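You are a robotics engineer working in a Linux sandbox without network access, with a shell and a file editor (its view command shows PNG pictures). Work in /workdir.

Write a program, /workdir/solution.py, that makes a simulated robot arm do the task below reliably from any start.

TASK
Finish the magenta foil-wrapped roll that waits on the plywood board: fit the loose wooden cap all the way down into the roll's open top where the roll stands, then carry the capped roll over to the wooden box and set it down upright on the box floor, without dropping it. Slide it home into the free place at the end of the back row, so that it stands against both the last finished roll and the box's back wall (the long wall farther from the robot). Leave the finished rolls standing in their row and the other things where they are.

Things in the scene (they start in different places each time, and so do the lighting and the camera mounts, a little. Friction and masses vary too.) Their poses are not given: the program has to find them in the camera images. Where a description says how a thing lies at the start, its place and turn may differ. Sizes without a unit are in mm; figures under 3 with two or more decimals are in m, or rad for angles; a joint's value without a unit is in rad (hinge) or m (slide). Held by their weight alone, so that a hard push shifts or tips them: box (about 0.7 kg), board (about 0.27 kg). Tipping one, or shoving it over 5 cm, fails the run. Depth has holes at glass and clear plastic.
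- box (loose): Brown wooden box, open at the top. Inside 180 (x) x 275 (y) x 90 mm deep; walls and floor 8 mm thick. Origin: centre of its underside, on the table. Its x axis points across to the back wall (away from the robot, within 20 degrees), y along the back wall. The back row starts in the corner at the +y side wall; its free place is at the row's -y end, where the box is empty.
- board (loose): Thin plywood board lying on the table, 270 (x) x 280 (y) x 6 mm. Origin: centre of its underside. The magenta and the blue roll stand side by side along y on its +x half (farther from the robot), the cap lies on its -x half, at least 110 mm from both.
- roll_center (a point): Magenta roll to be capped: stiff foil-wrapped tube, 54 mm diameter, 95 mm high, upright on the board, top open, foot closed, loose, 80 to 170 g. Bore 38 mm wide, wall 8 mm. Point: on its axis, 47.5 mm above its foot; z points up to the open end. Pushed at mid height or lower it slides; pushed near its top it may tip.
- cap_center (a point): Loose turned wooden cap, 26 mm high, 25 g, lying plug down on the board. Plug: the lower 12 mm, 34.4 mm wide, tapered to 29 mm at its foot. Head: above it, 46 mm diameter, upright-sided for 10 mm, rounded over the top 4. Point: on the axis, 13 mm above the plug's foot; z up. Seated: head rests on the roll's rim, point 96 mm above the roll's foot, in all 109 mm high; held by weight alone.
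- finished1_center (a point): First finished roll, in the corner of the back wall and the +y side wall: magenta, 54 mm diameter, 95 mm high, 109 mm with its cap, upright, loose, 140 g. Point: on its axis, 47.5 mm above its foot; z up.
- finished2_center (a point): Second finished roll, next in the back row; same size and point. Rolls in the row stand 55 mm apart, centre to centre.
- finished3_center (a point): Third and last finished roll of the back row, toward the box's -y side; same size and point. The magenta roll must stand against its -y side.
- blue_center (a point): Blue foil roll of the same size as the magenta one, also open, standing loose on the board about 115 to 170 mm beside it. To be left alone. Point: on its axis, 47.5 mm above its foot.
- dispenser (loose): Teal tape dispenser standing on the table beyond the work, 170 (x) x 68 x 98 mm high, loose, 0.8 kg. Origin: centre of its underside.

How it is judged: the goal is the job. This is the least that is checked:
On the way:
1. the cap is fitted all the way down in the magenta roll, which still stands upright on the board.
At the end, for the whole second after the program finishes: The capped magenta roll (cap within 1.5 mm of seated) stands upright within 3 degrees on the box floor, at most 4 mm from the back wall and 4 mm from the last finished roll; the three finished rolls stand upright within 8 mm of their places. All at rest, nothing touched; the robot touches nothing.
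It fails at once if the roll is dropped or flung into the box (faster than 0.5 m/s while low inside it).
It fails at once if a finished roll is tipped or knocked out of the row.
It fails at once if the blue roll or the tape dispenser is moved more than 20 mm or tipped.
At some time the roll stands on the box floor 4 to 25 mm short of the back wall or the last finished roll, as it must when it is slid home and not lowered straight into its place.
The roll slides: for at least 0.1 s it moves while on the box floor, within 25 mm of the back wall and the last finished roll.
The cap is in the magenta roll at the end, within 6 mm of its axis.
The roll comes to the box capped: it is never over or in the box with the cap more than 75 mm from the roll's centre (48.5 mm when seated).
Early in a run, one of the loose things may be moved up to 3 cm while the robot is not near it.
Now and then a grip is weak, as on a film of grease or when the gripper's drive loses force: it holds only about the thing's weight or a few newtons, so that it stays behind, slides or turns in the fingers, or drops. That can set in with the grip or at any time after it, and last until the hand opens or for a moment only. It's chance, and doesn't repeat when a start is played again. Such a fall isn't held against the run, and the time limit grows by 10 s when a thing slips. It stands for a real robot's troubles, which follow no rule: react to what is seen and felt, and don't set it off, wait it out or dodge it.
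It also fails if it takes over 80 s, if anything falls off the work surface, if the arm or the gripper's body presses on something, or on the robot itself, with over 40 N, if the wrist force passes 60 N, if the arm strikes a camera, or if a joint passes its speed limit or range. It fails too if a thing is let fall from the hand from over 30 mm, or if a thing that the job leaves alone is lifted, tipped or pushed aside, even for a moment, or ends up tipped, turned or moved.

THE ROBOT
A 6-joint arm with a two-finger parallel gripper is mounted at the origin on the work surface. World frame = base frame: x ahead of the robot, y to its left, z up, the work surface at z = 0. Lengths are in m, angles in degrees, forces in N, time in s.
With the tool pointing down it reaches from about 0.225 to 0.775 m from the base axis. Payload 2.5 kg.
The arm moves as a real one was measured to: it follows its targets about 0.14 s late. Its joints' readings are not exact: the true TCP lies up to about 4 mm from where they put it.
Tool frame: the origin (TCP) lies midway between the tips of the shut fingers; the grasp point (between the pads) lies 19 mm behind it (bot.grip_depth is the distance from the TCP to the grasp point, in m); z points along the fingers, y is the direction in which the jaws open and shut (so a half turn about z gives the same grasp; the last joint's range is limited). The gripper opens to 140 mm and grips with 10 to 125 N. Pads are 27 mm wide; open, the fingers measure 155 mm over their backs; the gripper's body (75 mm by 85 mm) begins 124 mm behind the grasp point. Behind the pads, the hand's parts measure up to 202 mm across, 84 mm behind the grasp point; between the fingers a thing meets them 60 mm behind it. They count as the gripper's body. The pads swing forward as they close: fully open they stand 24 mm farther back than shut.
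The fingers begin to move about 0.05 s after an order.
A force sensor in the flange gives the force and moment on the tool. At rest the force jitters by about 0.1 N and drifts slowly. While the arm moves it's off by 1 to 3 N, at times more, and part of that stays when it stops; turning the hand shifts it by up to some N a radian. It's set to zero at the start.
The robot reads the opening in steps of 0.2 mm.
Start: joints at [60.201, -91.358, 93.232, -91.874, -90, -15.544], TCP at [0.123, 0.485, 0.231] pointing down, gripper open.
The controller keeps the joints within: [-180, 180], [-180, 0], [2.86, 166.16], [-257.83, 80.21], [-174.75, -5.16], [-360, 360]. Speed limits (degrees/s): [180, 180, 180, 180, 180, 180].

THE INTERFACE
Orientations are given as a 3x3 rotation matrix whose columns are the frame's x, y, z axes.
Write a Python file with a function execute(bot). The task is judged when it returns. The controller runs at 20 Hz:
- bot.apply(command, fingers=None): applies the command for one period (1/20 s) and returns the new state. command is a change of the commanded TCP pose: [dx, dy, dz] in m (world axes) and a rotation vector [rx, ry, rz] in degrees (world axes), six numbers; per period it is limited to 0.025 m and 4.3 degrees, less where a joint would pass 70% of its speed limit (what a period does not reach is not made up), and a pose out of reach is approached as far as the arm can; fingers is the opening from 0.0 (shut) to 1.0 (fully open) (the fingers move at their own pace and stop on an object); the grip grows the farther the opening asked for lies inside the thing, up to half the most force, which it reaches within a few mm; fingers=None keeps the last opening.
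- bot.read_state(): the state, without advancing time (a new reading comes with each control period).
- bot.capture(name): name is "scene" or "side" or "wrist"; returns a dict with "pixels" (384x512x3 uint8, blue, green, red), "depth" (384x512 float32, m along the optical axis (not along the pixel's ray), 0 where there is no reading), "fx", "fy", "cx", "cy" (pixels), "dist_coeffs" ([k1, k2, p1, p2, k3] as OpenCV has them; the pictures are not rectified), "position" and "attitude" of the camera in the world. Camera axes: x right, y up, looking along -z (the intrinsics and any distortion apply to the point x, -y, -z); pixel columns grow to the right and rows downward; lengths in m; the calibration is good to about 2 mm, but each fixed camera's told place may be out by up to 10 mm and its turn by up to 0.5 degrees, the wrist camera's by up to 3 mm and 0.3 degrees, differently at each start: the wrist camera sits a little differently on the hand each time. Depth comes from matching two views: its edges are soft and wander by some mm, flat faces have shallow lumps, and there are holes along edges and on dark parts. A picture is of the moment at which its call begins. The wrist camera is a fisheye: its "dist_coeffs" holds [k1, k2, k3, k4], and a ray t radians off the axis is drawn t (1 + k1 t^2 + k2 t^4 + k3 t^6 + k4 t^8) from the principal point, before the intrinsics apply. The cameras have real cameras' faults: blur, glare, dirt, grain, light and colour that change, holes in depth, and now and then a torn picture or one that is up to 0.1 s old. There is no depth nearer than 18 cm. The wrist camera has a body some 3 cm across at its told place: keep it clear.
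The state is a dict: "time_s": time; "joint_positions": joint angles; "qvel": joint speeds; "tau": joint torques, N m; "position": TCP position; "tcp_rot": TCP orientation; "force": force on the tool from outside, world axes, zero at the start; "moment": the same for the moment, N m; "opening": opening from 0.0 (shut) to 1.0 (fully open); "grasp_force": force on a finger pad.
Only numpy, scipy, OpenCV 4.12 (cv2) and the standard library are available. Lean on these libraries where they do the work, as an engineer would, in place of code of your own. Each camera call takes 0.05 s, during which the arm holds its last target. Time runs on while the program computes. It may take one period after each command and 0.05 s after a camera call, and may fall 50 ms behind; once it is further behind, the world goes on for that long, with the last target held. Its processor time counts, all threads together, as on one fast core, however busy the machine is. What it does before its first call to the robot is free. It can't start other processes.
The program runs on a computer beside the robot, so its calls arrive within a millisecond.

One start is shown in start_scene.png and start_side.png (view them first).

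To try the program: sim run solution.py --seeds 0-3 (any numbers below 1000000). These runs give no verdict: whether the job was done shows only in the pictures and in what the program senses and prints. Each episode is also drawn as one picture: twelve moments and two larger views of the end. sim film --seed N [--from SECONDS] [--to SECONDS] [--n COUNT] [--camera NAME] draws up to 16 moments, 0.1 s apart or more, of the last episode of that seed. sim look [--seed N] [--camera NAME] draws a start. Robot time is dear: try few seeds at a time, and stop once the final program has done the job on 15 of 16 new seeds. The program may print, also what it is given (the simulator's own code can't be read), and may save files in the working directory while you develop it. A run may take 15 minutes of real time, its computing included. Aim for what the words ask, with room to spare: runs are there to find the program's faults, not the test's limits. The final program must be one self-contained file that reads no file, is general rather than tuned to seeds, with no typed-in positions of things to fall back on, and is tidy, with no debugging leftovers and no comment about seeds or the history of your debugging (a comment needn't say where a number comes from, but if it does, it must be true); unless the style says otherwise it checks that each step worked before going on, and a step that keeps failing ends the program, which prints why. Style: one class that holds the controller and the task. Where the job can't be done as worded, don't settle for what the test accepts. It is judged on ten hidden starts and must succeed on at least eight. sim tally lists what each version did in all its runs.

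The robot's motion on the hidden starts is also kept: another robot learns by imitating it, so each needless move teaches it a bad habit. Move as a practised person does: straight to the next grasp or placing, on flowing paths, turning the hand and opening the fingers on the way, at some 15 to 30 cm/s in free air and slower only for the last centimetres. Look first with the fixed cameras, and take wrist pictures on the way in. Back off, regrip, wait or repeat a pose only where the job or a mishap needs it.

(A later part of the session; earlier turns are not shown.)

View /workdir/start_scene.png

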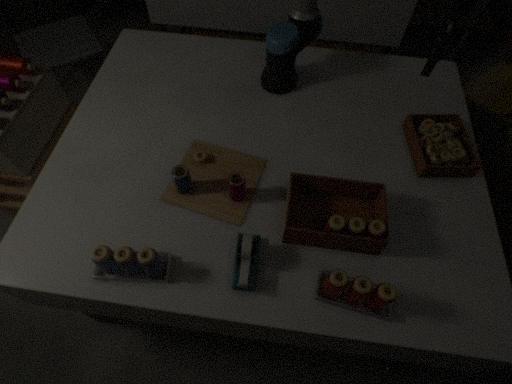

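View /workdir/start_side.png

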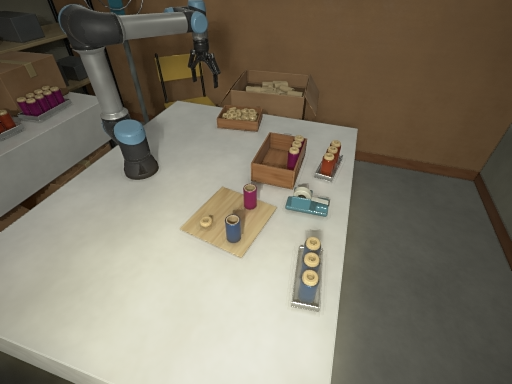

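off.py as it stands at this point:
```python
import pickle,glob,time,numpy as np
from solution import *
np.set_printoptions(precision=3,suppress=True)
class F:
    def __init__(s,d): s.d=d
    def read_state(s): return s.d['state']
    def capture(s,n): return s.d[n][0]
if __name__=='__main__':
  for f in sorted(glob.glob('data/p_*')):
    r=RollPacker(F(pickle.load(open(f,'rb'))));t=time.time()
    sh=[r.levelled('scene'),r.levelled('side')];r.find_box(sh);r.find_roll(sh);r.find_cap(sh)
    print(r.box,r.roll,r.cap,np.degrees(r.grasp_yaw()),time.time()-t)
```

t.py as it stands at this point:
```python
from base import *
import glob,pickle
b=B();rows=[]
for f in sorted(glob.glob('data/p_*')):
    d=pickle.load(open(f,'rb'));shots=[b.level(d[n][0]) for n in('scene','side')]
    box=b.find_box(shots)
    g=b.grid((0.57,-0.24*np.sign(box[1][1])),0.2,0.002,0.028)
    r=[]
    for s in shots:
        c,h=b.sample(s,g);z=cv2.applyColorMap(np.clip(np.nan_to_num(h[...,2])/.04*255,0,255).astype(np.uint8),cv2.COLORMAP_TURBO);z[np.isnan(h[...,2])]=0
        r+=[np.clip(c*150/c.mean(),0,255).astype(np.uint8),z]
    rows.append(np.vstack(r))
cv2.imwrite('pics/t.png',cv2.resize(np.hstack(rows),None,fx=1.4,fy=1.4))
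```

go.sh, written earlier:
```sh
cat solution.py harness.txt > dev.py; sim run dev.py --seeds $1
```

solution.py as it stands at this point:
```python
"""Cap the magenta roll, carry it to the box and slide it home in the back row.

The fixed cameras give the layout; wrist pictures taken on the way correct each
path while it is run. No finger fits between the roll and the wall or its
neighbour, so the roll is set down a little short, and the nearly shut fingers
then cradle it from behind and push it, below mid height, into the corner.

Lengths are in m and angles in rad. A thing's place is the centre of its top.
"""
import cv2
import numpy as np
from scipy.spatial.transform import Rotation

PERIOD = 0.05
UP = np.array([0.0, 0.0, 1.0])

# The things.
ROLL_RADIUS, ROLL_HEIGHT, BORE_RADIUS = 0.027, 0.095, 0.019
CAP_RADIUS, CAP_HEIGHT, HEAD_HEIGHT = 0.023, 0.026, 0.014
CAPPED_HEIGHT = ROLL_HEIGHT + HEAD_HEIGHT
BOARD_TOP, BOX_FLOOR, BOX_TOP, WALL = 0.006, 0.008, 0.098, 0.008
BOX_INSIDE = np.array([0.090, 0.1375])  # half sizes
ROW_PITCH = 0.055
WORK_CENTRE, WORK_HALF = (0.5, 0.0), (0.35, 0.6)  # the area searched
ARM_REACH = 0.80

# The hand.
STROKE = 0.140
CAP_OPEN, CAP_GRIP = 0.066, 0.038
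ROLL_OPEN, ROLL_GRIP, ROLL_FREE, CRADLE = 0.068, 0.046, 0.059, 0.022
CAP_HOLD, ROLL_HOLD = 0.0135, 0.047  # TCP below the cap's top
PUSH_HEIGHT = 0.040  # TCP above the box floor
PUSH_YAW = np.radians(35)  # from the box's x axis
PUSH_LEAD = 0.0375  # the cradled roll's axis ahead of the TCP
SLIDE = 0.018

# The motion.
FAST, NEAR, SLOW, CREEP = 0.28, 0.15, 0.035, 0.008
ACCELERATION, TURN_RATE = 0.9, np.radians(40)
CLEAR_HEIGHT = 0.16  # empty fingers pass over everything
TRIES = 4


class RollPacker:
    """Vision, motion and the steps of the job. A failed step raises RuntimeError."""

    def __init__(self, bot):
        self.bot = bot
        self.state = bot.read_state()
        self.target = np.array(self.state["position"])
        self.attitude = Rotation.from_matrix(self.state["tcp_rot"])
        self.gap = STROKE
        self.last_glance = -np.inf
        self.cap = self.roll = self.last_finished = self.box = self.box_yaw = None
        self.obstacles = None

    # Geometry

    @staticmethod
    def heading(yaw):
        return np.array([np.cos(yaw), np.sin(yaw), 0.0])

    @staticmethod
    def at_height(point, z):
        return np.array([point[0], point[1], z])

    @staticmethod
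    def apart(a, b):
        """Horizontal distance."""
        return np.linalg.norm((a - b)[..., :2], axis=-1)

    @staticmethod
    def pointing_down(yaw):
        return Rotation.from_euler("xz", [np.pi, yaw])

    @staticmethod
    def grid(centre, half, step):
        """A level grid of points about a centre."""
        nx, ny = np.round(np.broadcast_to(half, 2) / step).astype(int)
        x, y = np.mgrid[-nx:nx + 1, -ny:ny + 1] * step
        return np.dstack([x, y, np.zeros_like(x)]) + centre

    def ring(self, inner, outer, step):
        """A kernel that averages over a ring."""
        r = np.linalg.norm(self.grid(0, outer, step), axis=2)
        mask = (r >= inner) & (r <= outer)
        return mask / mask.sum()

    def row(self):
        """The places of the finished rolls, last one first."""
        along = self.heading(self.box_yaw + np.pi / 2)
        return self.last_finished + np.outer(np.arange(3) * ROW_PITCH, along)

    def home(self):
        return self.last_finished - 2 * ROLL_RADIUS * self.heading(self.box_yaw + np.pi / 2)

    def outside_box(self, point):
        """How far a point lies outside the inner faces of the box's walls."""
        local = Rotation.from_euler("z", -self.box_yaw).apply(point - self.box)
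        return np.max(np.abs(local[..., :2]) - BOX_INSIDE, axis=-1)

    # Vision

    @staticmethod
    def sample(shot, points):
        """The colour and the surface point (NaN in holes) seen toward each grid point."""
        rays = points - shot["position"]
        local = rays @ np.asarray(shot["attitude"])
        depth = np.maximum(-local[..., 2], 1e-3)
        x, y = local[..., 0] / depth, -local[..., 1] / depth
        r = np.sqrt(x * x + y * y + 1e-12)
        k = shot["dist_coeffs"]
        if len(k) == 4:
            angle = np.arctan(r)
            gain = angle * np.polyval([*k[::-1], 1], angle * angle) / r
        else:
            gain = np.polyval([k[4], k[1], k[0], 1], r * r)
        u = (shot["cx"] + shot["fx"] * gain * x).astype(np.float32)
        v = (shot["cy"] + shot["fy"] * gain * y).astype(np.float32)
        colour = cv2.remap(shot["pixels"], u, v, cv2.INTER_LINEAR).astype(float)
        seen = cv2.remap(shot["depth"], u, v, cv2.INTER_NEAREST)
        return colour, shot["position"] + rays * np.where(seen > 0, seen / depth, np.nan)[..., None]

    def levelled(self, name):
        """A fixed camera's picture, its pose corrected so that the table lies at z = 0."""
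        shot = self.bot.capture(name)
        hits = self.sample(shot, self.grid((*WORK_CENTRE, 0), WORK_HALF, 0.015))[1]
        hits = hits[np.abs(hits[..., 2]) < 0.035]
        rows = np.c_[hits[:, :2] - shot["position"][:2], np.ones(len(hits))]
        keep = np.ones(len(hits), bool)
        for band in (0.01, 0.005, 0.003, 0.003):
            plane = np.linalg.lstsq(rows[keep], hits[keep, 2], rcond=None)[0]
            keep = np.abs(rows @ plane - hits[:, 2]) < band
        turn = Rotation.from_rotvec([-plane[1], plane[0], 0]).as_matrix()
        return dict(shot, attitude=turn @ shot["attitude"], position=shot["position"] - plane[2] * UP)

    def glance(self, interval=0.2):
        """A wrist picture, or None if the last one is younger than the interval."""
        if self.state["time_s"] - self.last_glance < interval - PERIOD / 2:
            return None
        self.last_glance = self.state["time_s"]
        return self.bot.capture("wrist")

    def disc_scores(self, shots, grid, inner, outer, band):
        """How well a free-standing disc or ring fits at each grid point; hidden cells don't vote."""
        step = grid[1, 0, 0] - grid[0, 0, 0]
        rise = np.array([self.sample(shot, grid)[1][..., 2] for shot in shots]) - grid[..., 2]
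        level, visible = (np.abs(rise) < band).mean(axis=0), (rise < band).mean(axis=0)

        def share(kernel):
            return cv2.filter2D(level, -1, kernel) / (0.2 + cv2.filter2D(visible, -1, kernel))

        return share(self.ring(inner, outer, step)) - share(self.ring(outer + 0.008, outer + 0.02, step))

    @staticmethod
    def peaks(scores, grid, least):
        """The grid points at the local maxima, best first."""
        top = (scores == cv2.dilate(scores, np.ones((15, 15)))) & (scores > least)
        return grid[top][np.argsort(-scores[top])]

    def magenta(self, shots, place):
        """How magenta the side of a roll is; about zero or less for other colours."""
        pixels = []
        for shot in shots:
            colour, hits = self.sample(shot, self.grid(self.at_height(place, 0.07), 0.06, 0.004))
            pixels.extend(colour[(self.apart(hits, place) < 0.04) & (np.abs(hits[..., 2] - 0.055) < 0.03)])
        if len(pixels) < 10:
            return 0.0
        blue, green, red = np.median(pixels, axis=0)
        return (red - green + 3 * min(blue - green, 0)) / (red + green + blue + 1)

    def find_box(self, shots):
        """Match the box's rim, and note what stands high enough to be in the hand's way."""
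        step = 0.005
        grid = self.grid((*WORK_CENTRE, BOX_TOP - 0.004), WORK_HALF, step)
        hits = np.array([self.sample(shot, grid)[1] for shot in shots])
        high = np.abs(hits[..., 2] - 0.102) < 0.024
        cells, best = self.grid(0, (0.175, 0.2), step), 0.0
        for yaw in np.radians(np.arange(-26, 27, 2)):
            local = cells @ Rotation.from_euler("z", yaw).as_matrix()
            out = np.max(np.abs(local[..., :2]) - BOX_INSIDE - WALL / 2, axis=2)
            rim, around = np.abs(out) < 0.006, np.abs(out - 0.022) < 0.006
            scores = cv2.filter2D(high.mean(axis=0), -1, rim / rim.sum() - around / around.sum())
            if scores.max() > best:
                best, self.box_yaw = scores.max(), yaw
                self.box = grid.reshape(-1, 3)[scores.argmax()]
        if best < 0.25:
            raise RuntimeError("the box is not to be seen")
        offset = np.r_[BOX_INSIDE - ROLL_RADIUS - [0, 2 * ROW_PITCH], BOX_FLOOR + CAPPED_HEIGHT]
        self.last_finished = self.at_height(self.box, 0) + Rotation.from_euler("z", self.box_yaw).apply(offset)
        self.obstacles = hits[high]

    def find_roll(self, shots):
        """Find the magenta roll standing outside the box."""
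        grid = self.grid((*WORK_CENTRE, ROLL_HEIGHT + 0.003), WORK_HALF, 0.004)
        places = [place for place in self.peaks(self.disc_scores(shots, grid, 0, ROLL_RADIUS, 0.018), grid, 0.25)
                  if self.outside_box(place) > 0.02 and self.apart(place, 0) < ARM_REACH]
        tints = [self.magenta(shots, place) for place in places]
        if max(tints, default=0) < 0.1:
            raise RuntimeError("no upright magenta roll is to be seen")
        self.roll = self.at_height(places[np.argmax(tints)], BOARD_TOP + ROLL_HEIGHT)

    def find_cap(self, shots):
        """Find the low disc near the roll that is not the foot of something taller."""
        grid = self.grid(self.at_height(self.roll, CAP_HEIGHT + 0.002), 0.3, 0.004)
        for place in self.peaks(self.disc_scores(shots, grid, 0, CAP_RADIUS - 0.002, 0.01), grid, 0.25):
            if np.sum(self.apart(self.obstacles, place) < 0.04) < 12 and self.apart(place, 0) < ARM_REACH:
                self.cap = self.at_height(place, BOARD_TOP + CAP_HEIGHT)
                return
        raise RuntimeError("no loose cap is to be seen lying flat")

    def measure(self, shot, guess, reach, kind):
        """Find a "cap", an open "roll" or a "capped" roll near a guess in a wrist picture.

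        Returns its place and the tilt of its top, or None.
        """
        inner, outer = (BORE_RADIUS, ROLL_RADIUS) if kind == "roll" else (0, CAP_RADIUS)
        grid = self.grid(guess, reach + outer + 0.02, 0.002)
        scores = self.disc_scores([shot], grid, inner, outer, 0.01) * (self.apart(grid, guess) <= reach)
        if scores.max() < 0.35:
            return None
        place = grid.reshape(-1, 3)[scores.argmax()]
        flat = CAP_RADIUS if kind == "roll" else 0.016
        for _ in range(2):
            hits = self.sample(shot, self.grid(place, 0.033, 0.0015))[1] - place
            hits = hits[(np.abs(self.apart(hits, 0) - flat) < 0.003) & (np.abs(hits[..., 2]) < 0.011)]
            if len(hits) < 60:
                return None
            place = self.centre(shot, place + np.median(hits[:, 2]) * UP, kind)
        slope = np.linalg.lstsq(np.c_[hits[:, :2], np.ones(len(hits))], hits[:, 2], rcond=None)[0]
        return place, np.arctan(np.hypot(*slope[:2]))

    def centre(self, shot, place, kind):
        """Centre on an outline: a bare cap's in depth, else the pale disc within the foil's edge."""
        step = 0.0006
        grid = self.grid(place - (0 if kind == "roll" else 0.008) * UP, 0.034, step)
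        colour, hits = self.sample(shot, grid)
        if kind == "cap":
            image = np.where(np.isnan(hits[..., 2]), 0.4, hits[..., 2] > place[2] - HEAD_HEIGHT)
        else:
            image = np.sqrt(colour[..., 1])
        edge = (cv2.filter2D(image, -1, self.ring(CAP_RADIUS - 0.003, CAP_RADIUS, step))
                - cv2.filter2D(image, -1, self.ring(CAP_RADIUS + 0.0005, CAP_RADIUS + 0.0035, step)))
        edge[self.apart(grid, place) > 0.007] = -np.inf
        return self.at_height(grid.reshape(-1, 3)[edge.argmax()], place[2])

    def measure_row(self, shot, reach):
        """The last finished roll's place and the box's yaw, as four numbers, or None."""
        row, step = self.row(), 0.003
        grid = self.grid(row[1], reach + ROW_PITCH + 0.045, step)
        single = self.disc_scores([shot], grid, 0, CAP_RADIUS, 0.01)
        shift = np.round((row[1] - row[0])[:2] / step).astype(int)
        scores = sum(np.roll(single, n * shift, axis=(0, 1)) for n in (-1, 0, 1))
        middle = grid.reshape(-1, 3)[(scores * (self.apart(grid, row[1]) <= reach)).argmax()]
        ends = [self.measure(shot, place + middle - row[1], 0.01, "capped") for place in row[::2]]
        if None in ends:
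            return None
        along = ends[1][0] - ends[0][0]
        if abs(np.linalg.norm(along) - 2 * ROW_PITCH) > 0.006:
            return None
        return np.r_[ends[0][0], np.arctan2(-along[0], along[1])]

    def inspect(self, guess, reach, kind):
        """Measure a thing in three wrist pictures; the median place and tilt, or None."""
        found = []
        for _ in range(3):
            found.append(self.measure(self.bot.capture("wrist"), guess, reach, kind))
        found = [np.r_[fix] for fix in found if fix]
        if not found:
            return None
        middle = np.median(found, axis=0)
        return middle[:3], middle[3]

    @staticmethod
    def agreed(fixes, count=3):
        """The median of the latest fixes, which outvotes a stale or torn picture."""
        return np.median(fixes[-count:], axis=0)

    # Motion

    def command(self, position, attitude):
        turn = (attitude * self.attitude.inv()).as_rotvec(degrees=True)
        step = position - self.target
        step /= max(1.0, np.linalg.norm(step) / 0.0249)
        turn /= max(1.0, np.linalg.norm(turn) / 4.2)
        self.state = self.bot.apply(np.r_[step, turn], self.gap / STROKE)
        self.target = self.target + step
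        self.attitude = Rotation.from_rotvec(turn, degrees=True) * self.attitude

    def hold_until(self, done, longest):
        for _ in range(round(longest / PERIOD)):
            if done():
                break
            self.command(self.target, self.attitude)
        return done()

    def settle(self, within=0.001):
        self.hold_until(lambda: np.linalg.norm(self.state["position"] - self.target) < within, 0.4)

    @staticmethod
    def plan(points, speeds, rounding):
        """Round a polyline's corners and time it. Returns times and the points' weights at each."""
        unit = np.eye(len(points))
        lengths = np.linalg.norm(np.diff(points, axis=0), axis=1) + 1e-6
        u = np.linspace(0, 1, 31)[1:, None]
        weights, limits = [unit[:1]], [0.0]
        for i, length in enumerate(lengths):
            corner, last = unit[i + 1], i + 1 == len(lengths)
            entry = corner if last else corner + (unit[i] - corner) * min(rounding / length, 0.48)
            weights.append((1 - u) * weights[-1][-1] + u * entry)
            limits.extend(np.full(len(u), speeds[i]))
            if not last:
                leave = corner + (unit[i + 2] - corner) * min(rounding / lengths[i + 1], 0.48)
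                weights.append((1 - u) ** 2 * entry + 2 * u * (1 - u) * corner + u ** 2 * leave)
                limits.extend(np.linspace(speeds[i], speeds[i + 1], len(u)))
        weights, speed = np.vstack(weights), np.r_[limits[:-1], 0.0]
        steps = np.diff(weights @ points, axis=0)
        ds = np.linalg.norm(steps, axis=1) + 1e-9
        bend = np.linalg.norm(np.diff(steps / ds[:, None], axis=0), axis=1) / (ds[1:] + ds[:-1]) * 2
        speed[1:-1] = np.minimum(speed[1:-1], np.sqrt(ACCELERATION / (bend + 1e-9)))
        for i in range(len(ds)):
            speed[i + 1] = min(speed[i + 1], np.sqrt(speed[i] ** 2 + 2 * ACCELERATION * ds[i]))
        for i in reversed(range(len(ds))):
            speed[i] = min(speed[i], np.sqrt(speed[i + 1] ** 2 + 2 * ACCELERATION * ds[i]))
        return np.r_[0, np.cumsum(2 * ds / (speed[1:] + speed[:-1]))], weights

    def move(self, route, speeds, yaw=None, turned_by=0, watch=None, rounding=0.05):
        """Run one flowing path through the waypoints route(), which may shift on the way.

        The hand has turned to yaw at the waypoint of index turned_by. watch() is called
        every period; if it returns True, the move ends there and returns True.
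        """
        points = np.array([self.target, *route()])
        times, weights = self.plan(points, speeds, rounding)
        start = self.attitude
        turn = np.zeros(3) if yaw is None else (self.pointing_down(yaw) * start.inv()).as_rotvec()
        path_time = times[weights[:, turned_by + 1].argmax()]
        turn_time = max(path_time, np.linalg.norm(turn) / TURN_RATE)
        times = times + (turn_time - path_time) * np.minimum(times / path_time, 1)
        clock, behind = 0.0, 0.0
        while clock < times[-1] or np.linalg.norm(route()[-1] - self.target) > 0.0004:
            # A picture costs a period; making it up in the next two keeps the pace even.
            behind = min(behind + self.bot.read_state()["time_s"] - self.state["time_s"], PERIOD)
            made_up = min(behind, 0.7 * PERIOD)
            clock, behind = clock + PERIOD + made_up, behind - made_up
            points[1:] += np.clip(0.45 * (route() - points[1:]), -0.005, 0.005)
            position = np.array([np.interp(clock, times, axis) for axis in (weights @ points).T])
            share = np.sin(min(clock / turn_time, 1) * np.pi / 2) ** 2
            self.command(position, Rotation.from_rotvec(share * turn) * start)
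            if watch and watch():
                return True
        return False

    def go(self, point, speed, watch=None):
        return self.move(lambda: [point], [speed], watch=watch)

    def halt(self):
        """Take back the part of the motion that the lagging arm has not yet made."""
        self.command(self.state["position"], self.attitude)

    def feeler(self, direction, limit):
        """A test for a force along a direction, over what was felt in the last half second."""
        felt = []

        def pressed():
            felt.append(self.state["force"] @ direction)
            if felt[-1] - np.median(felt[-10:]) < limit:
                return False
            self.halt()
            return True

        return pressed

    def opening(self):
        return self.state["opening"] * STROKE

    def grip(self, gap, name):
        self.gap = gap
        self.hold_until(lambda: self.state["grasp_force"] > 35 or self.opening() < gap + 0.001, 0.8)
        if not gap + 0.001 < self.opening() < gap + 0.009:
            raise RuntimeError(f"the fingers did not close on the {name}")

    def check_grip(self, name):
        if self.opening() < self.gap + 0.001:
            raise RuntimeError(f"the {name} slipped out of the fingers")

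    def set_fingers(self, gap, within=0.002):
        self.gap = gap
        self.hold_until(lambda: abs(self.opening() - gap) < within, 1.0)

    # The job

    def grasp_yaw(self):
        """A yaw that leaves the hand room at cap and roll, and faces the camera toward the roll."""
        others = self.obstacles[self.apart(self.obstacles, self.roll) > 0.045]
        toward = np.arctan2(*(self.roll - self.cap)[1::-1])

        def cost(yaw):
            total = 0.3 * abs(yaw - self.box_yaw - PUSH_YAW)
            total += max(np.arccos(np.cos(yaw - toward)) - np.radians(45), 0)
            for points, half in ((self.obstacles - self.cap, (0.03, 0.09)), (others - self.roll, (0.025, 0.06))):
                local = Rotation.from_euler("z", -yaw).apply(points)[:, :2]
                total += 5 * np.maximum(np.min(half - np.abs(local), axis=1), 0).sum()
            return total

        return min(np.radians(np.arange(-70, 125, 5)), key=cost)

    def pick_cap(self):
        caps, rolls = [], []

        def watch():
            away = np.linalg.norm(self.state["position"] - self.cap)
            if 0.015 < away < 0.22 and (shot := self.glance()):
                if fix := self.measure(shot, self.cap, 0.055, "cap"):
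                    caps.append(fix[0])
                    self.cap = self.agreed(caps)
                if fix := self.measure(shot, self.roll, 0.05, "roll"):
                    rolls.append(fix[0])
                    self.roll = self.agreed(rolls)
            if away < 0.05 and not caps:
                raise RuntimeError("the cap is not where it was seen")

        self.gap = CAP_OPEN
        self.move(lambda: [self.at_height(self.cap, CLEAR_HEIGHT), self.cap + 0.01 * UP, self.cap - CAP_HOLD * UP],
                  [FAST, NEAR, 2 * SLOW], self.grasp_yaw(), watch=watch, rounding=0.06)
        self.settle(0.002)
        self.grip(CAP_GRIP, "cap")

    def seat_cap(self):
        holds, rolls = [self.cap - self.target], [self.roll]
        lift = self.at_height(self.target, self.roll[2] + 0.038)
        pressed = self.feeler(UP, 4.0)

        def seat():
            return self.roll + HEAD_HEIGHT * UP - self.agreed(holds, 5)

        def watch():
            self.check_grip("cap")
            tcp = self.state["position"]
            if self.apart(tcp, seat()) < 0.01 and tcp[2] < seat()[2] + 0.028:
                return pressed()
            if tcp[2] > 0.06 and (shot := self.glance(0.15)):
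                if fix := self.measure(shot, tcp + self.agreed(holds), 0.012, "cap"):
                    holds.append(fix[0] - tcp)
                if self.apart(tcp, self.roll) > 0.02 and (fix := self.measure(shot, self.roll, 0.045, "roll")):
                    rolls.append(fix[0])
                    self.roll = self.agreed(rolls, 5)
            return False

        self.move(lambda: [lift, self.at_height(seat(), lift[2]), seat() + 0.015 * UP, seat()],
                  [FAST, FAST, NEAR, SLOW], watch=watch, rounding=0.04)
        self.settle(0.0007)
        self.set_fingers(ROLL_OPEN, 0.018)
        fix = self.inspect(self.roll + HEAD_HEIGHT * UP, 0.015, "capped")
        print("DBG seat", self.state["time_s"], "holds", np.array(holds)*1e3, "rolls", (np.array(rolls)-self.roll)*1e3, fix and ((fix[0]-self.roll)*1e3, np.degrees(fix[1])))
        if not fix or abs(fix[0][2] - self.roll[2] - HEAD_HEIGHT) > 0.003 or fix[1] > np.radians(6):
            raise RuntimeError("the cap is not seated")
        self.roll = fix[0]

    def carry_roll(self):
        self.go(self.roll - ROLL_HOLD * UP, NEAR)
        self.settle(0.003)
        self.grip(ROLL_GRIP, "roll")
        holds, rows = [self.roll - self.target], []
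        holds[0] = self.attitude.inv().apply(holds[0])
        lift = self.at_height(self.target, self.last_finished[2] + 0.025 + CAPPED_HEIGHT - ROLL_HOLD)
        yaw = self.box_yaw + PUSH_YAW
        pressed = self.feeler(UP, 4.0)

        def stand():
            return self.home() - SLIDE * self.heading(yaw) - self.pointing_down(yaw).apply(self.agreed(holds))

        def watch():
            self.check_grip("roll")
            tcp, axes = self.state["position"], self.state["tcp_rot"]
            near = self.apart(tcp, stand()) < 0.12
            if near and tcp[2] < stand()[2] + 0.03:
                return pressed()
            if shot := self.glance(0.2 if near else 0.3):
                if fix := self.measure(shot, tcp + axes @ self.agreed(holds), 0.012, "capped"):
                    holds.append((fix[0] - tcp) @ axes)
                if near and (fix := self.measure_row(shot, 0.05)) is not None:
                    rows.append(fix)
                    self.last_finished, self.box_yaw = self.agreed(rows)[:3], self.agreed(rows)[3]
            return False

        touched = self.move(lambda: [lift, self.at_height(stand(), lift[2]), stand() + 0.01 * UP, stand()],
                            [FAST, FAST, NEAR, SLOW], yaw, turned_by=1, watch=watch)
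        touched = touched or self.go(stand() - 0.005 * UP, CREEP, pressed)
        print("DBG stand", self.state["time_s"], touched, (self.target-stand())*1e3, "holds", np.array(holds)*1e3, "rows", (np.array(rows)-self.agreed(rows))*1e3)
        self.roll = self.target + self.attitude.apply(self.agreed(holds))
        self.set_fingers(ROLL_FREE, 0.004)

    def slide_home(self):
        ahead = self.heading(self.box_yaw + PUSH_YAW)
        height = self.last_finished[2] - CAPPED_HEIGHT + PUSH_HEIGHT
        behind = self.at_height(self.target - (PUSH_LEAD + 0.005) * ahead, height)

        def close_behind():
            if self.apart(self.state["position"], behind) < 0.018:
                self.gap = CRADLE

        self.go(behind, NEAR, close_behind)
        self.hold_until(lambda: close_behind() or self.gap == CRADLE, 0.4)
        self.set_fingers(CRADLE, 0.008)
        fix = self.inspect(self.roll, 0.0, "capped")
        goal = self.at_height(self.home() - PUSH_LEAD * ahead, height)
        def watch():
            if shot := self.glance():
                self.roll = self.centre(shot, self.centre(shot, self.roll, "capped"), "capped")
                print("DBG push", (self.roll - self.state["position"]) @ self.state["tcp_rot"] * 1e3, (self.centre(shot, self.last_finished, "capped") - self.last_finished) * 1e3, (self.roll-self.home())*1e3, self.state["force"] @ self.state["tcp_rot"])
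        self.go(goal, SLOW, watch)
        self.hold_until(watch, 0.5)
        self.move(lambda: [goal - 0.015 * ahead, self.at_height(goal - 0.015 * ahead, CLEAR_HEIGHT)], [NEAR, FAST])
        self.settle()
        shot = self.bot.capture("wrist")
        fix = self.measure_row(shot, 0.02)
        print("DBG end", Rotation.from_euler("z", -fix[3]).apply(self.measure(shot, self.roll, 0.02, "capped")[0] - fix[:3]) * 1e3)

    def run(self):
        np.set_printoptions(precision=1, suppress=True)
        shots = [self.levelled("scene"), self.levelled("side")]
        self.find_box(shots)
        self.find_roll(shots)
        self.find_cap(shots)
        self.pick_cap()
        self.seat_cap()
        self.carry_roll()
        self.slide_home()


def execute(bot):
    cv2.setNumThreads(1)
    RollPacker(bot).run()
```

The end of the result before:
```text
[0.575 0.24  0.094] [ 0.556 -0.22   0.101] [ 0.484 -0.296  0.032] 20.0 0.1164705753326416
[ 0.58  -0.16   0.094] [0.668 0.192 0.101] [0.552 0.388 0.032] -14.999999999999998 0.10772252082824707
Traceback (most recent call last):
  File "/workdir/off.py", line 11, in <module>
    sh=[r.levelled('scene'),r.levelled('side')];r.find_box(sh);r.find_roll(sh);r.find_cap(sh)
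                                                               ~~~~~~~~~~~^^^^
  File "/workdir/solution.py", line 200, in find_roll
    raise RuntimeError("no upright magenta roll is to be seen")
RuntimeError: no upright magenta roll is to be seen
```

```bash
cd /workdir; cat > probe.py <<'E'
import pickle
def execute(bot):
    d={'state':bot.read_state()}
    for n in ['scene','side']: d[n]=[bot.capture(n)]
    f='data/p_%d.pkl'%(abs(d['scene'][0]['position'][0])*1e6); print(f)
    pickle.dump(d,open(f,'wb'))
E
sim run probe.py --seeds 6-21 | grep -E "^seed.*ran|data/" | paste - - ; cat > t.py <<'E'
from off import *
T=[]
for f in sorted(glob.glob('data/p_*')):
    r=RollPacker(F(pickle.load(open(f,'rb'))))
    sh=[r.levelled('scene'),r.levelled('side')];r.find_box(sh);print(f,r.box,np.degrees(r.box_yaw))
    g=r.grid((*WORK_CENTRE,.098),WORK_HALF,.004)
    S=[r.disc_scores(s,g,0,.027,.018) for s in (sh,sh[:1],sh[1:])]
    def at(S,g,p): 
        m=r.apart(g,p)<.012; return np.array([s[m].max() for s in S])
    P=[(r.magenta(sh,p),p) for p in r.peaks(S[1],g,.15) if r.outside_box(p)>.02]
    P.sort(key=lambda a:-a[0])
    for m,p in P[:2]: print('   roll %.2f'%m,p[:2],at(S,g,p))
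    r.roll=P[0][1];g=r.grid(r.at_height(r.roll,.028),.3,.004)
    S=[r.disc_scores(s,g,0,.021,.01) for s in (sh,sh[:1],sh[1:])]
    C=[p for p in r.peaks(S[0],g,.15) if np.sum(r.apart(r.obstacles,p)<.04)<12]
    for p in C[:2]: print('   cap',p[:2],at(S,g,p),np.sum(r.apart(r.obstacles,p)<.04))
E
python3 t.py
```

```text
seed 6: ran (1.4 s)	    data/p_1121413.pkl
seed 7: ran (1.4 s)	    data/p_1111988.pkl
seed 8: ran (1.4 s)	    data/p_1154417.pkl
seed 9: ran (1.4 s)	    data/p_1123907.pkl
seed 10: ran (1.4 s)	    data/p_1121913.pkl
seed 11: ran (1.4 s)	    data/p_1112817.pkl
seed 12: ran (1.4 s)	    data/p_1124585.pkl
seed 13: ran (1.4 s)	    data/p_1141060.pkl
seed 14: ran (1.4 s)	    data/p_1136434.pkl
seed 15: ran (1.4 s)	    data/p_1119440.pkl
seed 16: ran (1.4 s)	    data/p_1144297.pkl
seed 17: ran (1.4 s)	    data/p_1133750.pkl
seed 18: ran (1.4 s)	    data/p_1131563.pkl
seed 19: ran (1.4 s)	    data/p_1146729.pkl
seed 20: ran (1.4 s)	    data/p_1130015.pkl
seed 21: ran (1.4 s)	    data/p_1118696.pkl
data/p_1111988.pkl [ 0.435 -0.19   0.094] -10.0
   roll 0.29 [0.58  0.408] [0.605 0.662 0.61 ]
   roll 0.11 [0.848 0.3  ] [0.412 0.623 0.2  ]
   cap [0.452 0.192] [0.664 0.737 0.749] 0
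   cap [0.364 0.52 ] [0.461 0.385 0.517] 0
data/p_1112817.pkl [0.58  0.275 0.094] -16.0
   roll 0.31 [0.848 0.296] [0.492 0.672 0.322]
   roll 0.29 [ 0.552 -0.108] [0.497 0.476 0.619]
data/p_1118696.pkl [0.61  0.245 0.094] -14.0
   roll 0.36 [ 0.664 -0.172] [0.564 0.516 0.696]
   roll 0.06 [0.824 0.232] [0.398 0.467 0.364]
   cap [ 0.548 -0.096] [0.808 0.806 0.81 ] 0
   cap [0.828 0.004] [0.477 0.264 0.568] 0
data/p_1118809.pkl [0.575 0.24  0.094] -16.0
   roll 0.34 [ 0.56  -0.212] [0.575 0.587 0.674]
   roll 0.11 [0.848 0.296] [0.546 0.684 0.36 ]
   cap [ 0.484 -0.296] [0.745 0.797 0.824] 0
   cap [ 0.836 -0.004] [0.355 0.275 0.381] 0
data/p_1119440.pkl [0.595 0.165 0.094] -16.0
   roll 0.29 [ 0.636 -0.296] [0.585 0.493 0.671]
   roll 0.11 [0.848 0.304] [0.376 0.537 0.233]
   cap [ 0.46  -0.236] [0.734 0.806 0.811] 0
   cap [ 0.876 -0.052] [0.493 0.275 0.577] 0
data/p_1121413.pkl [0.52  0.27  0.094] -4.0
   roll 0.29 [ 0.564 -0.172] [0.638 0.612 0.677]
   roll 0.15 [0.848 0.304] [0.528 0.649 0.394]
   cap [ 0.48  -0.048] [0.667 0.742 0.744] 0
data/p_1121913.pkl [0.61  0.15  0.094] -12.000000000000002
   roll 0.21 [ 0.512 -0.24 ] [0.51  0.637 0.453]
   roll 0.21 [0.848 0.312] [0.447 0.625 0.289]
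   cap [ 0.404 -0.28 ] [0.734 0.736 0.833] 0
   cap [ 0.46 -0.18] [0.23  0.258 0.229] 0
data/p_1123333.pkl [ 0.58  -0.16   0.094] 16.0
   roll 0.35 [0.672 0.196] [0.599 0.456 0.787]
   roll 0.12 [0.848 0.296] [0.527 0.622 0.439]
   cap [0.552 0.388] [0.763 0.77  0.811] 0
   cap [ 0.832 -0.048] [0.439 0.336 0.556] 0
data/p_1123907.pkl [ 0.505 -0.275  0.094] 10.0
   roll 0.30 [0.672 0.208] [0.538 0.538 0.693]
   roll 0.10 [0.828 0.232] [0.479 0.589 0.411]
   cap [0.488 0.184] [0.792 0.815 0.793] 0
   cap [ 0.86 -0.06] [0.334 0.357 0.38 ] 0
data/p_1124585.pkl [ 0.515 -0.265  0.094] -10.0
   roll 0.27 [0.612 0.212] [0.509 0.528 0.557]
   roll 0.11 [0.848 0.304] [0.374 0.653 0.111]
   cap [0.44  0.192] [0.632 0.714 0.744] 0
   cap [0.864 0.   ] [0.305 0.212 0.545] 0
data/p_1127050.pkl [ 0.495 -0.11   0.094] -8.0
   roll 0.31 [0.848 0.304] [0.45  0.672 0.169]
   roll 0.07 [0.848 0.368] [0.569 0.545 0.563]
   cap [0.868 0.004] [0.202 0.174 0.413] 0
   cap [0.548 0.224] [0.175 0.219 0.121] 8
data/p_1130015.pkl [ 0.555 -0.32   0.094] 2.0
   roll 0.43 [0.612 0.208] [0.55  0.5   0.639]
   roll 0.10 [0.848 0.3  ] [0.427 0.574 0.265]
   cap [0.488 0.164] [0.752 0.77  0.779] 0
   cap [ 0.812 -0.052] [0.406 0.391 0.526] 0
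data/p_1131563.pkl [ 0.52  -0.24   0.094] -14.0
   roll 0.30 [0.628 0.26 ] [0.553 0.616 0.651]
   roll 0.16 [0.848 0.304] [0.474 0.64  0.308]
   cap [0.488 0.2  ] [0.73  0.833 0.735] 0
   cap [0.808 0.024] [0.536 0.538 0.545] 6
data/p_1133750.pkl [0.57  0.18  0.094] -2.0
   roll 0.28 [ 0.6   -0.244] [0.491 0.584 0.536]
   roll 0.22 [0.848 0.304] [0.454 0.675 0.221]
   cap [ 0.488 -0.32 ] [0.764 0.807 0.797] 0
   cap [ 0.808 -0.04 ] [0.378 0.202 0.542] 0
data/p_1134505.pkl [0.62  0.2   0.094] -14.0
   roll 0.34 [ 0.632 -0.196] [0.48  0.546 0.585]
   roll 0.13 [0.848 0.364] [0.623 0.688 0.559]
   cap [ 0.552 -0.156] [0.669 0.778 0.761] 0
   cap [0.892 0.02 ] [0.368 0.218 0.574] 0
data/p_1136434.pkl [ 0.55  -0.3    0.094] 12.000000000000002
   roll 0.30 [0.644 0.224] [0.381 0.528 0.22 ]
   roll 0.22 [0.848 0.304] [0.446 0.637 0.224]
   cap [0.504 0.148] [0.797 0.825 0.807] 0
   cap [ 0.876 -0.024] [0.484 0.455 0.585] 0
data/p_1136836.pkl [0.545 0.18  0.094] -12.000000000000002
   roll 0.33 [ 0.584 -0.196] [0.53  0.555 0.58 ]
   roll 0.16 [0.848 0.304] [0.513 0.621 0.423]
   cap [ 0.46  -0.124] [0.67  0.811 0.761] 0
   cap [ 0.56  -0.112] [0.219 0.314 0.175] 4
data/p_1137361.pkl [ 0.475 -0.185  0.094] 4.0
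   roll 0.45 [0.628 0.216] [0.638 0.63  0.765]
   roll 0.18 [0.848 0.304] [0.525 0.651 0.377]
   cap [0.492 0.22 ] [0.709 0.811 0.657] 0
   cap [ 0.868 -0.056] [0.264 0.397 0.217] 0
data/p_1141060.pkl [ 0.49  -0.25   0.094] -8.0
   roll 0.41 [0.676 0.18 ] [0.526 0.503 0.633]
   roll 0.26 [0.848 0.368] [0.695 0.769 0.621]
   cap [0.472 0.068] [0.683 0.725 0.817] 0
   cap [ 0.856 -0.044] [0.366 0.249 0.55 ] 0
data/p_1144297.pkl [ 0.445 -0.32   0.094] -6.000000000000001
   roll 0.21 [0.524 0.328] [0.516 0.583 0.474]
   roll 0.02 [ 0.848 -0.332] [0.544 0.601 0.522]
   cap [0.376 0.28 ] [0.591 0.802 0.698] 0
   cap [0.384 0.54 ] [0.505 0.487 0.582] 0
data/p_1146729.pkl [ 0.46  -0.305  0.094] -14.0
   roll 0.33 [0.56  0.232] [0.58  0.604 0.603]
   roll 0.19 [0.848 0.308] [0.419 0.616 0.254]
   cap [0.424 0.388] [0.608 0.692 0.707] 0
   cap [ 0.824 -0.04 ] [0.411 0.478 0.39 ] 0
data/p_1154417.pkl [0.635 0.155 0.094] 10.0
   roll 0.22 [ 0.564 -0.228] [0.475 0.636 0.473]
   roll 0.20 [0.848 0.368] [0.389 0.405 0.379]
   cap [ 0.376 -0.3  ] [0.797 0.804 0.824] 0
```

```bash
cd /workdir; python3 - <<'E'
s=open('solution.py').read()
a=s.index("    def magenta(");b=s.index("    def find_box")
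s=s[:a]+'''    def magenta(self, shots, place):
        """The share of magenta on the side of a roll, in the picture that shows most of it."""
        shares = [0.0]
        for shot in shots:
            colour, hits = self.sample(shot, self.grid(self.at_height(place, 0.05), 0.03, 0.003))
            side = ~(self.apart(hits, place) > 0.045)
            blue, green, red = (cv2.blur(colour, (3, 3))[side] / shot["white"]).T
            shares.append(np.sum((red > 1.5 * green) & (red > blue) & (blue > 1.1 * green)) / (side.sum() + 50))
        return max(shares)

'''+s[b:]
s=s.replace('''        hits = self.sample(shot, self.grid((*WORK_CENTRE, 0), WORK_HALF, 0.015))[1]
        hits = hits[np.abs(hits[..., 2]) < 0.035]
''','''        colour, hits = self.sample(shot, self.grid((*WORK_CENTRE, 0), WORK_HALF, 0.015))
        hits = hits[np.abs(hits[..., 2]) < 0.035]
''').replace('''plane[2] * UP)
''','''plane[2] * UP,
                    white=np.median(colour, axis=(0, 1)) + 1)
''').replace('''its pose corrected so that the table lies at z = 0."""''','''its pose and white balance referred to the table."""''')
open('solution.py','w').write(s)
E
sed -i 's/P\[:2\]/P[:2]/; s/    for p in C\[:2\]/    for p in C[:1]/' t.py; python3 t.py | paste - - - - | cut -c1-220;python3 off.py
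```

```text
data/p_1111988.pkl [ 0.435 -0.19   0.094] -10.0	   roll 0.75 [0.58  0.408] [0.605 0.662 0.61 ]	   roll 0.02 [0.848 0.24 ] [0.304 0.626 0.063]	   cap [0.452 0.192] [0.664 0.737 0.749] 0
data/p_1112817.pkl [0.58  0.275 0.094] -16.0	   roll 0.76 [ 0.552 -0.108] [0.497 0.476 0.619]	   roll 0.02 [0.848 0.296] [0.492 0.672 0.322]	   cap [ 0.432 -0.032] [0.64  0.719 0.717] 0
data/p_1118696.pkl [0.61  0.245 0.094] -14.0	   roll 0.69 [ 0.664 -0.172] [0.564 0.516 0.696]	   roll 0.02 [ 0.64  -0.244] [0.506 0.518 0.523]	   cap [ 0.548 -0.096] [0.808 0.806 0.81 ] 0
data/p_1118809.pkl [0.575 0.24  0.094] -16.0	   roll 0.65 [ 0.56  -0.212] [0.575 0.587 0.674]	   roll 0.00 [ 0.848 -0.264] [0.746 0.789 0.75 ]	   cap [ 0.484 -0.296] [0.745 0.797 0.824] 0
data/p_1119440.pkl [0.595 0.165 0.094] -16.0	   roll 0.71 [ 0.636 -0.296] [0.585 0.493 0.671]	   roll 0.06 [0.848 0.304] [0.376 0.537 0.233]	   cap [ 0.46  -0.236] [0.734 0.806 0.811] 0
data/p_1121413.pkl [0.52  0.27  0.094] -4.0	   roll 0.72 [ 0.564 -0.172] [0.638 0.612 0.677]	   roll 0.00 [ 0.848 -0.264] [0.684 0.681 0.674]	   cap [ 0.48  -0.048] [0.667 0.742 0.744] 0
data/p_1121913.pkl [0.61  0.15  0.094] -12.000000000000002	   roll 0.65 [ 0.512 -0.24 ] [0.51  0.637 0.453]	   roll 0.00 [ 0.848 -0.264] [0.689 0.722 0.697]	   cap [ 0.404 -0.28 ] [0.734 0.736 0.833] 0
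data/p_1123333.pkl [ 0.58  -0.16   0.094] 16.0	   roll 0.81 [0.672 0.196] [0.599 0.456 0.787]	   roll 0.01 [0.848 0.228] [0.483 0.693 0.412]	   cap [0.552 0.388] [0.763 0.77  0.811] 0
data/p_1123907.pkl [ 0.505 -0.275  0.094] 10.0	   roll 0.77 [0.672 0.208] [0.538 0.538 0.693]	   roll 0.00 [0.848 0.364] [0.615 0.724 0.475]	   cap [0.488 0.184] [0.792 0.815 0.793] 0
data/p_1124585.pkl [ 0.515 -0.265  0.094] -10.0	   roll 0.72 [0.612 0.212] [0.509 0.528 0.557]	   roll 0.00 [0.848 0.368] [0.606 0.752 0.391]	   cap [0.44  0.192] [0.632 0.714 0.744] 0
data/p_1127050.pkl [ 0.495 -0.11   0.094] -8.0	   roll 0.71 [0.616 0.288] [0.553 0.597 0.648]	   roll 0.03 [0.612 0.192] [0.477 0.55  0.496]	   cap [0.512 0.356] [0.609 0.753 0.586] 0
data/p_1130015.pkl [ 0.555 -0.32   0.094] 2.0	   roll 0.75 [0.612 0.208] [0.55  0.5   0.639]	   roll 0.03 [0.832 0.232] [0.423 0.582 0.324]	   cap [0.488 0.164] [0.752 0.77  0.779] 0
data/p_1131563.pkl [ 0.52  -0.24   0.094] -14.0	   roll 0.73 [0.628 0.26 ] [0.553 0.616 0.651]	   roll 0.05 [0.844 0.232] [0.416 0.655 0.288]	   cap [0.488 0.2  ] [0.73  0.833 0.735] 0
data/p_1133750.pkl [0.57  0.18  0.094] -2.0	   roll 0.62 [ 0.6   -0.244] [0.491 0.584 0.536]	   roll 0.00 [0.848 0.304] [0.454 0.675 0.221]	   cap [ 0.488 -0.32 ] [0.764 0.807 0.797] 0
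data/p_1134505.pkl [0.62  0.2   0.094] -14.0	   roll 0.67 [ 0.632 -0.196] [0.48  0.546 0.585]	   roll 0.05 [0.848 0.364] [0.623 0.688 0.559]	   cap [ 0.552 -0.156] [0.669 0.778 0.761] 0
data/p_1136434.pkl [ 0.55  -0.3    0.094] 12.000000000000002	   roll 0.70 [0.644 0.224] [0.381 0.528 0.22 ]	   roll 0.02 [0.848 0.304] [0.446 0.637 0.224]	   cap [0.504 0.148] [0.797 0.825 0.807] 0
data/p_1136836.pkl [0.545 0.18  0.094] -12.000000000000002	   roll 0.68 [ 0.584 -0.196] [0.53  0.555 0.58 ]	   roll 0.00 [0.848 0.304] [0.513 0.621 0.423]	   cap [ 0.46  -0.124] [0.67  0.811 0.761] 0
data/p_1137361.pkl [ 0.475 -0.185  0.094] 4.0	   roll 0.83 [0.628 0.216] [0.638 0.63  0.765]	   roll 0.00 [ 0.848 -0.264] [0.711 0.743 0.678]	   cap [0.492 0.22 ] [0.709 0.811 0.657] 0
data/p_1141060.pkl [ 0.49  -0.25   0.094] -8.0	   roll 0.81 [0.676 0.18 ] [0.526 0.503 0.633]	   roll 0.00 [0.848 0.368] [0.695 0.769 0.621]	   cap [0.472 0.068] [0.683 0.725 0.817] 0
data/p_1144297.pkl [ 0.445 -0.32   0.094] -6.000000000000001	   roll 0.58 [0.524 0.328] [0.516 0.583 0.474]	   roll 0.00 [0.848 0.24 ] [0.354 0.702 0.099]	   cap [0.376 0.28 ] [0.591 0.802 0.698] 0
data/p_1146729.pkl [ 0.46  -0.305  0.094] -14.0	   roll 0.79 [0.56  0.232] [0.58  0.604 0.603]	   roll 0.00 [ 0.848 -0.324] [0.599 0.706 0.551]	   cap [0.424 0.388] [0.608 0.692 0.707] 0
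data/p_1154417.pkl [0.635 0.155 0.094] 10.0	   roll 0.63 [ 0.564 -0.228] [0.475 0.636 0.473]	   roll 0.00 [0.848 0.3  ] [0.582 0.705 0.466]	   cap [ 0.376 -0.3  ] [0.797 0.804 0.824] 0
[ 0.435 -0.19   0.094] [0.576 0.404 0.101] [0.452 0.192 0.032] 75.0 0.10634326934814453
[0.58  0.275 0.094] [ 0.552 -0.116  0.101] [ 0.432 -0.032  0.032] 10.0 0.09833860397338867
[0.61  0.245 0.094] [ 0.66  -0.18   0.101] [ 0.548 -0.096  0.032] 20.0 0.09510374069213867
[0.575 0.24  0.094] [ 0.556 -0.22   0.101] [ 0.484 -0.296  0.032] 20.0 0.09939193725585938
[0.595 0.165 0.094] [ 0.636 -0.296  0.101] [ 0.46  -0.236  0.032] 20.0 0.09618020057678223
[0.52  0.27  0.094] [ 0.56  -0.176  0.101] [ 0.48  -0.048  0.032] -14.999999999999998 0.09998774528503418
[0.61  0.15  0.094] [ 0.512 -0.252  0.101] [ 0.404 -0.28   0.032] 25.0 0.09724831581115723
[ 0.58  -0.16   0.094] [0.668 0.192 0.101] [0.552 0.388 0.032] -14.999999999999998 0.09229636192321777
[ 0.505 -0.275  0.094] [0.668 0.2   0.101] [0.488 0.184 0.032] 45.0 0.09409713745117188
[ 0.515 -0.265  0.094] [0.604 0.204 0.101] [0.44  0.192 0.032] 25.0 0.1126241683959961
[ 0.495 -0.11   0.094] [0.612 0.288 0.101] [0.512 0.356 0.032] 10.0 0.11086511611938477
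[ 0.555 -0.32   0.094] [0.612 0.204 0.101] [0.488 0.164 0.032] 50.0 0.11317944526672363
[ 0.52  -0.24   0.094] [0.62  0.252 0.101] [0.488 0.2   0.032] 0.0 0.10898423194885254
[0.57  0.18  0.094] [ 0.592 -0.252  0.101] [ 0.488 -0.32   0.032] 29.999999999999996 0.11312460899353027
[0.62  0.2   0.094] [ 0.628 -0.2    0.101] [ 0.552 -0.156  0.032] 10.0 0.11091947555541992
[ 0.55  -0.3    0.094] [0.644 0.216 0.101] [0.504 0.148 0.032] 45.0 0.1039278507232666
[0.545 0.18  0.094] [ 0.588 -0.204  0.101] [ 0.46  -0.124  0.032] 10.0 0.10578393936157227
[ 0.475 -0.185  0.094] [0.628 0.212 0.101] [0.492 0.22  0.032] 40.0 0.10300588607788086
[ 0.49  -0.25   0.094] [0.68  0.176 0.101] [0.472 0.068 0.032] 25.0 0.10813212394714355
[ 0.445 -0.32   0.094] [0.52  0.32  0.101] [0.376 0.28  0.032] 20.0 0.11551499366760254
[ 0.46  -0.305  0.094] [0.56  0.228 0.101] [0.424 0.388 0.032] -5.0 0.11361074447631836
[0.635 0.155 0.094] [ 0.56  -0.24   0.101] [ 0.376 -0.3    0.032] 45.0 0.11466479301452637
```

```bash
cd /workdir; sed -i 's/max(tints, default=0) < 0.1:/max(tints, default=0) < 0.2:/' solution.py; sh go.sh 0-2 | tr -s ' ' | sed -z 's/\]\n \[/][/g'
```

```text
seed 0: ran (15.21 s, 0.16 s of it while the program computed)
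 peaks (forces smoothed over 0.04 s; joint_speed as a share of its limit): {'wrist_N': 36.61, 'joint_speed': 0.29}
 printed:
 DBG seat 6.6 holds [[-0. 0. 13.5][-0.6 1.4 13.1][-0.9 1.9 13.1][-1.2 1.4 13. ][-0.7 1.4 12.9][-0.1 1.8 13.1][-1.1 2. 12.9]] rolls [[-0.6 -0.4 -0.1][-0.6 -0.2 0.2][-0.2 0.3 0.2][ 0. 0. 0. ][ 0.2 0.1 -0.3][ 1. -0.6 -0.1]] (array([ 2.2, -4.8, 14.1]), np.float64(1.351459558439345))
 DBG stand 10.55 True [-0.2 -0.2 4.7] holds [[ -0. 0. -47. ][ 2.2 -0.1 -46.3][ 1.9 -0.6 -46.2][ 1.9 -0.1 -46.2][ 2. -0.3 -46.2][ 1.9 -0.3 -46.1][ 1.9 -0.3 -46.1][ 1.9 -0.3 -46.2][ 2. -0.4 -46.2][ 1. -1.2 -46.2][ 0.8 -0.8 -46.2][ -1.6 -0. -51.6][ -2.2 -0.2 -54.5]] rows [[-1.4 -1. -0.3 4.1][-0.6 0. 0.3 8.2][ 0.2 0.1 -0.2 8.5][ 0. 0. 0. 0. ][-0. 0. 0. -1.5][ 0. -0. -0. 2.5]]
 DBG push [ 43.6 -1.1 -73.6] [0. 0.6 0. ] [-14.8 -4.3 4.7] [2.2 3.9 0.2]
 DBG push [ 39.4 -1.1 -73.6] [0. 0.6 0. ] [-14.8 -4.3 4.7] [ 2.5 4.1 -0.5]
 DBG push [ 37. -0.7 -73.7] [0. 0.6 0. ] [-10.6 -3.1 4.7] [ 1.2 4.6 -0.5]
 DBG push [ 37.1 -0.8 -73.6] [0. 0.6 0. ] [-4. -0.7 4.7] [1.4 4. 0.1]
 DBG push [ 37. -0.9 -73.7] [-0.6 0.6 0. ] [-1. 0.5 4.7] [ 1.7 3.9 -0.7]
 DBG push [ 36.8 -0.9 -73.7] [-0.6 0.6 0. ] [-1. 0.5 4.7] [ 1.2 4. -0.7]
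 DBG push [ 36.8 -0.9 -73.6] [-0.6 0.6 0. ] [-1. 0.5 4.7] [ 1.5 3.9 -0.8]
 DBG end [ -1.9 -54.9 -0. ]
 data/r_1118809.pkl
seed 1: ran (15.1 s)
 peaks (forces smoothed over 0.04 s; joint_speed as a share of its limit): {'wrist_N': 8.55, 'joint_speed': 0.47}
 printed:
 DBG seat 6.45 holds [[-0. -0. 13.5][ 1.4 3.8 13. ][ 0.9 5.1 12.9][ 1.1 4.4 12.9][ 1.1 4.4 12.9][ 1.1 4.4 13. ][ 1.1 3.8 12.9][ 1.3 4.4 13. ][ 1.1 4.4 12.8][ 1.1 4.2 12.8]] rolls [[ 1.4 2.5 -0.4][ 1.4 1.1 0.5][ 1.4 0.4 -0.4][ 1.4 0.3 0. ][ 0.8 0.4 -0.1][ 0. 0. 0. ][-0.6 -0. -0.3][-1.8 -0.1 0.2]] (array([-1.2, -1.2, 14.8]), np.float64(0.6751229408998936))
 DBG stand 10.65 True [-0.1 0.1 0.6] holds [[ -0. 0. -47. ][ 1. -1.7 -46.3][ 0.9 -1.8 -46.1][ 0.9 -1.7 -46.2][ -7.8 0.1 -46.1][ -5.9 -2.6 -46. ][ -3.4 -3.4 -46.1][ -3. -2.8 -46.1][ -3.4 -3.1 -46.1][ -2.8 -3. -46.2][ -2.8 -3. -46.3][ -3.9 -2.7 -46.1][ -3.4 -3.1 -46. ]] rows [[ 0. -0.9 -0.4 -0.3][ 0. -0.3 -0.2 0. ][ 0.4 0. 0. 1.9][ 0. 0.3 0.2 -2.1]]
 DBG push [ 42.4 -4.1 -69.5] [0. 1.2 0. ] [ -9.6 -10.9 0.6] [-0.7 -0.3 -0.4]
 DBG push [ 38.3 -3.5 -69.6] [0. 1.2 0. ] [ -9.6 -10.9 0.6] [-1. -0.7 0.1]
 DBG push [ 36.8 -2.8 -69.6] [-0.6 1.2 0. ] [-6.6 -6.7 0.6] [-2.2 -0.2 -0.2]
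 DBG push [ 36.7 -2.4 -69.6] [0. 0.6 0. ] [-3. -1.3 0.6] [-1.5 -0.6 0.3]
 DBG push [ 37. -2.4 -69.5] [0. 1.8 0. ] [-1.8 0.5 0.6] [-2.7 0. -0.8]
 DBG push [ 36.9 -2.4 -69.5] [0. 1.8 0. ] [-1.8 0.5 0.6] [-2.7 -0.3 -0.8]
 DBG push [ 36.9 -2.4 -69.5] [0. 1.8 0. ] [-1.8 0.5 0.6] [-2.8 -0.4 -0.7]
 DBG end [ -4.2 -55.2 0.3]
 data/r_1123333.pkl
seed 2: ran (14.65 s, 0.05 s of it while the program computed)
 peaks (forces smoothed over 0.04 s; joint_speed as a share of its limit): {'wrist_N': 14.76, 'joint_speed': 0.27}
 printed:
 DBG seat 6.15 holds [[-0. 0. 13.5][-1. 2.6 12.5][-0.9 2.1 12.5][-0.7 2.1 12.5][-1.3 2.3 12.6][-0.7 2.3 12.6][-0.5 1.7 12.5][-1.1 2.1 12.6]] rolls [[ 0.1 0.4 0.1][-0.1 0.6 0.5][ 0. 0.1 0.1][ 0.6 0. -0. ][ 0. -1. -0.1][-0.1 -0.9 0. ]] (array([ 0.8, -5.4, 13.7]), np.float64(1.230775835247649))
 DBG stand 10.1 True [-0.1 -0. -0.4] holds [[ -0. 0. -47. ][ 2.5 1. -46.1][ 2.4 0.7 -39.7][ -2.3 5.2 -45.9][ 2.4 1. -46.2][ 2.4 1. -46.1][ 2.4 1. -46.1][ 2.4 1. -46.2][ 1.3 0.6 -46.2][ -1.6 1.3 -46.1][ -1.8 2.1 -46.1][ -1.4 1.8 -46.2]] rows [[-0.6 -0.6 -0.1 6.2][ 0. -0.6 0. 3.7][ 0.3 -0.6 0.3 2. ][ 0. 0. 0.1 -0.1][ 0. 0. 0. 0. ][ 0. 0. -0.1 1.5]]
 DBG push [ 42.3 2.2 -68.5] [-0.6 0.6 0. ] [-15.4 -5.9 -0.4] [-1.2 0.9 0. ]
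 DBG push [ 38.2 1.8 -68.6] [-0.6 0.6 0. ] [-15.4 -5.9 -0.4] [-1.3 0.1 -0.6]
 DBG push [ 36. 1.2 -68.6] [-0.6 0.6 0. ] [-11.2 -4.1 -0.4] [-2.3 0.5 -0.7]
 DBG push [ 36.7 1.2 -68.6] [-0.6 0.6 0. ] [-4. -1.7 -0.4] [-2.2 0.1 -0.3]
 DBG push [ 36.6 0.9 -68.6] [-0.6 0.6 0. ] [-1. -0.5 -0.4] [-2.1 0.2 -1.1]
 DBG push [ 36.4 0.9 -68.6] [-0.6 0.6 0. ] [-1. -0.5 -0.4] [-2.1 0.9 -1.3]
 DBG push [ 36.4 0.9 -68.6] [-0.6 0.6 0. ] [-1. -0.5 -0.4] [-2.5 0.6 -1.3]
 DBG end [ -0.9 -55.3 0.2]
 data/r_1136836.pkl
seed 0 drawn, picture: /workdir/pics/film_27_0.png
seed 1 drawn, picture: /workdir/pics/film_27_1.png
seed 2 drawn, picture: /workdir/pics/film_27_2.png
3 run
```

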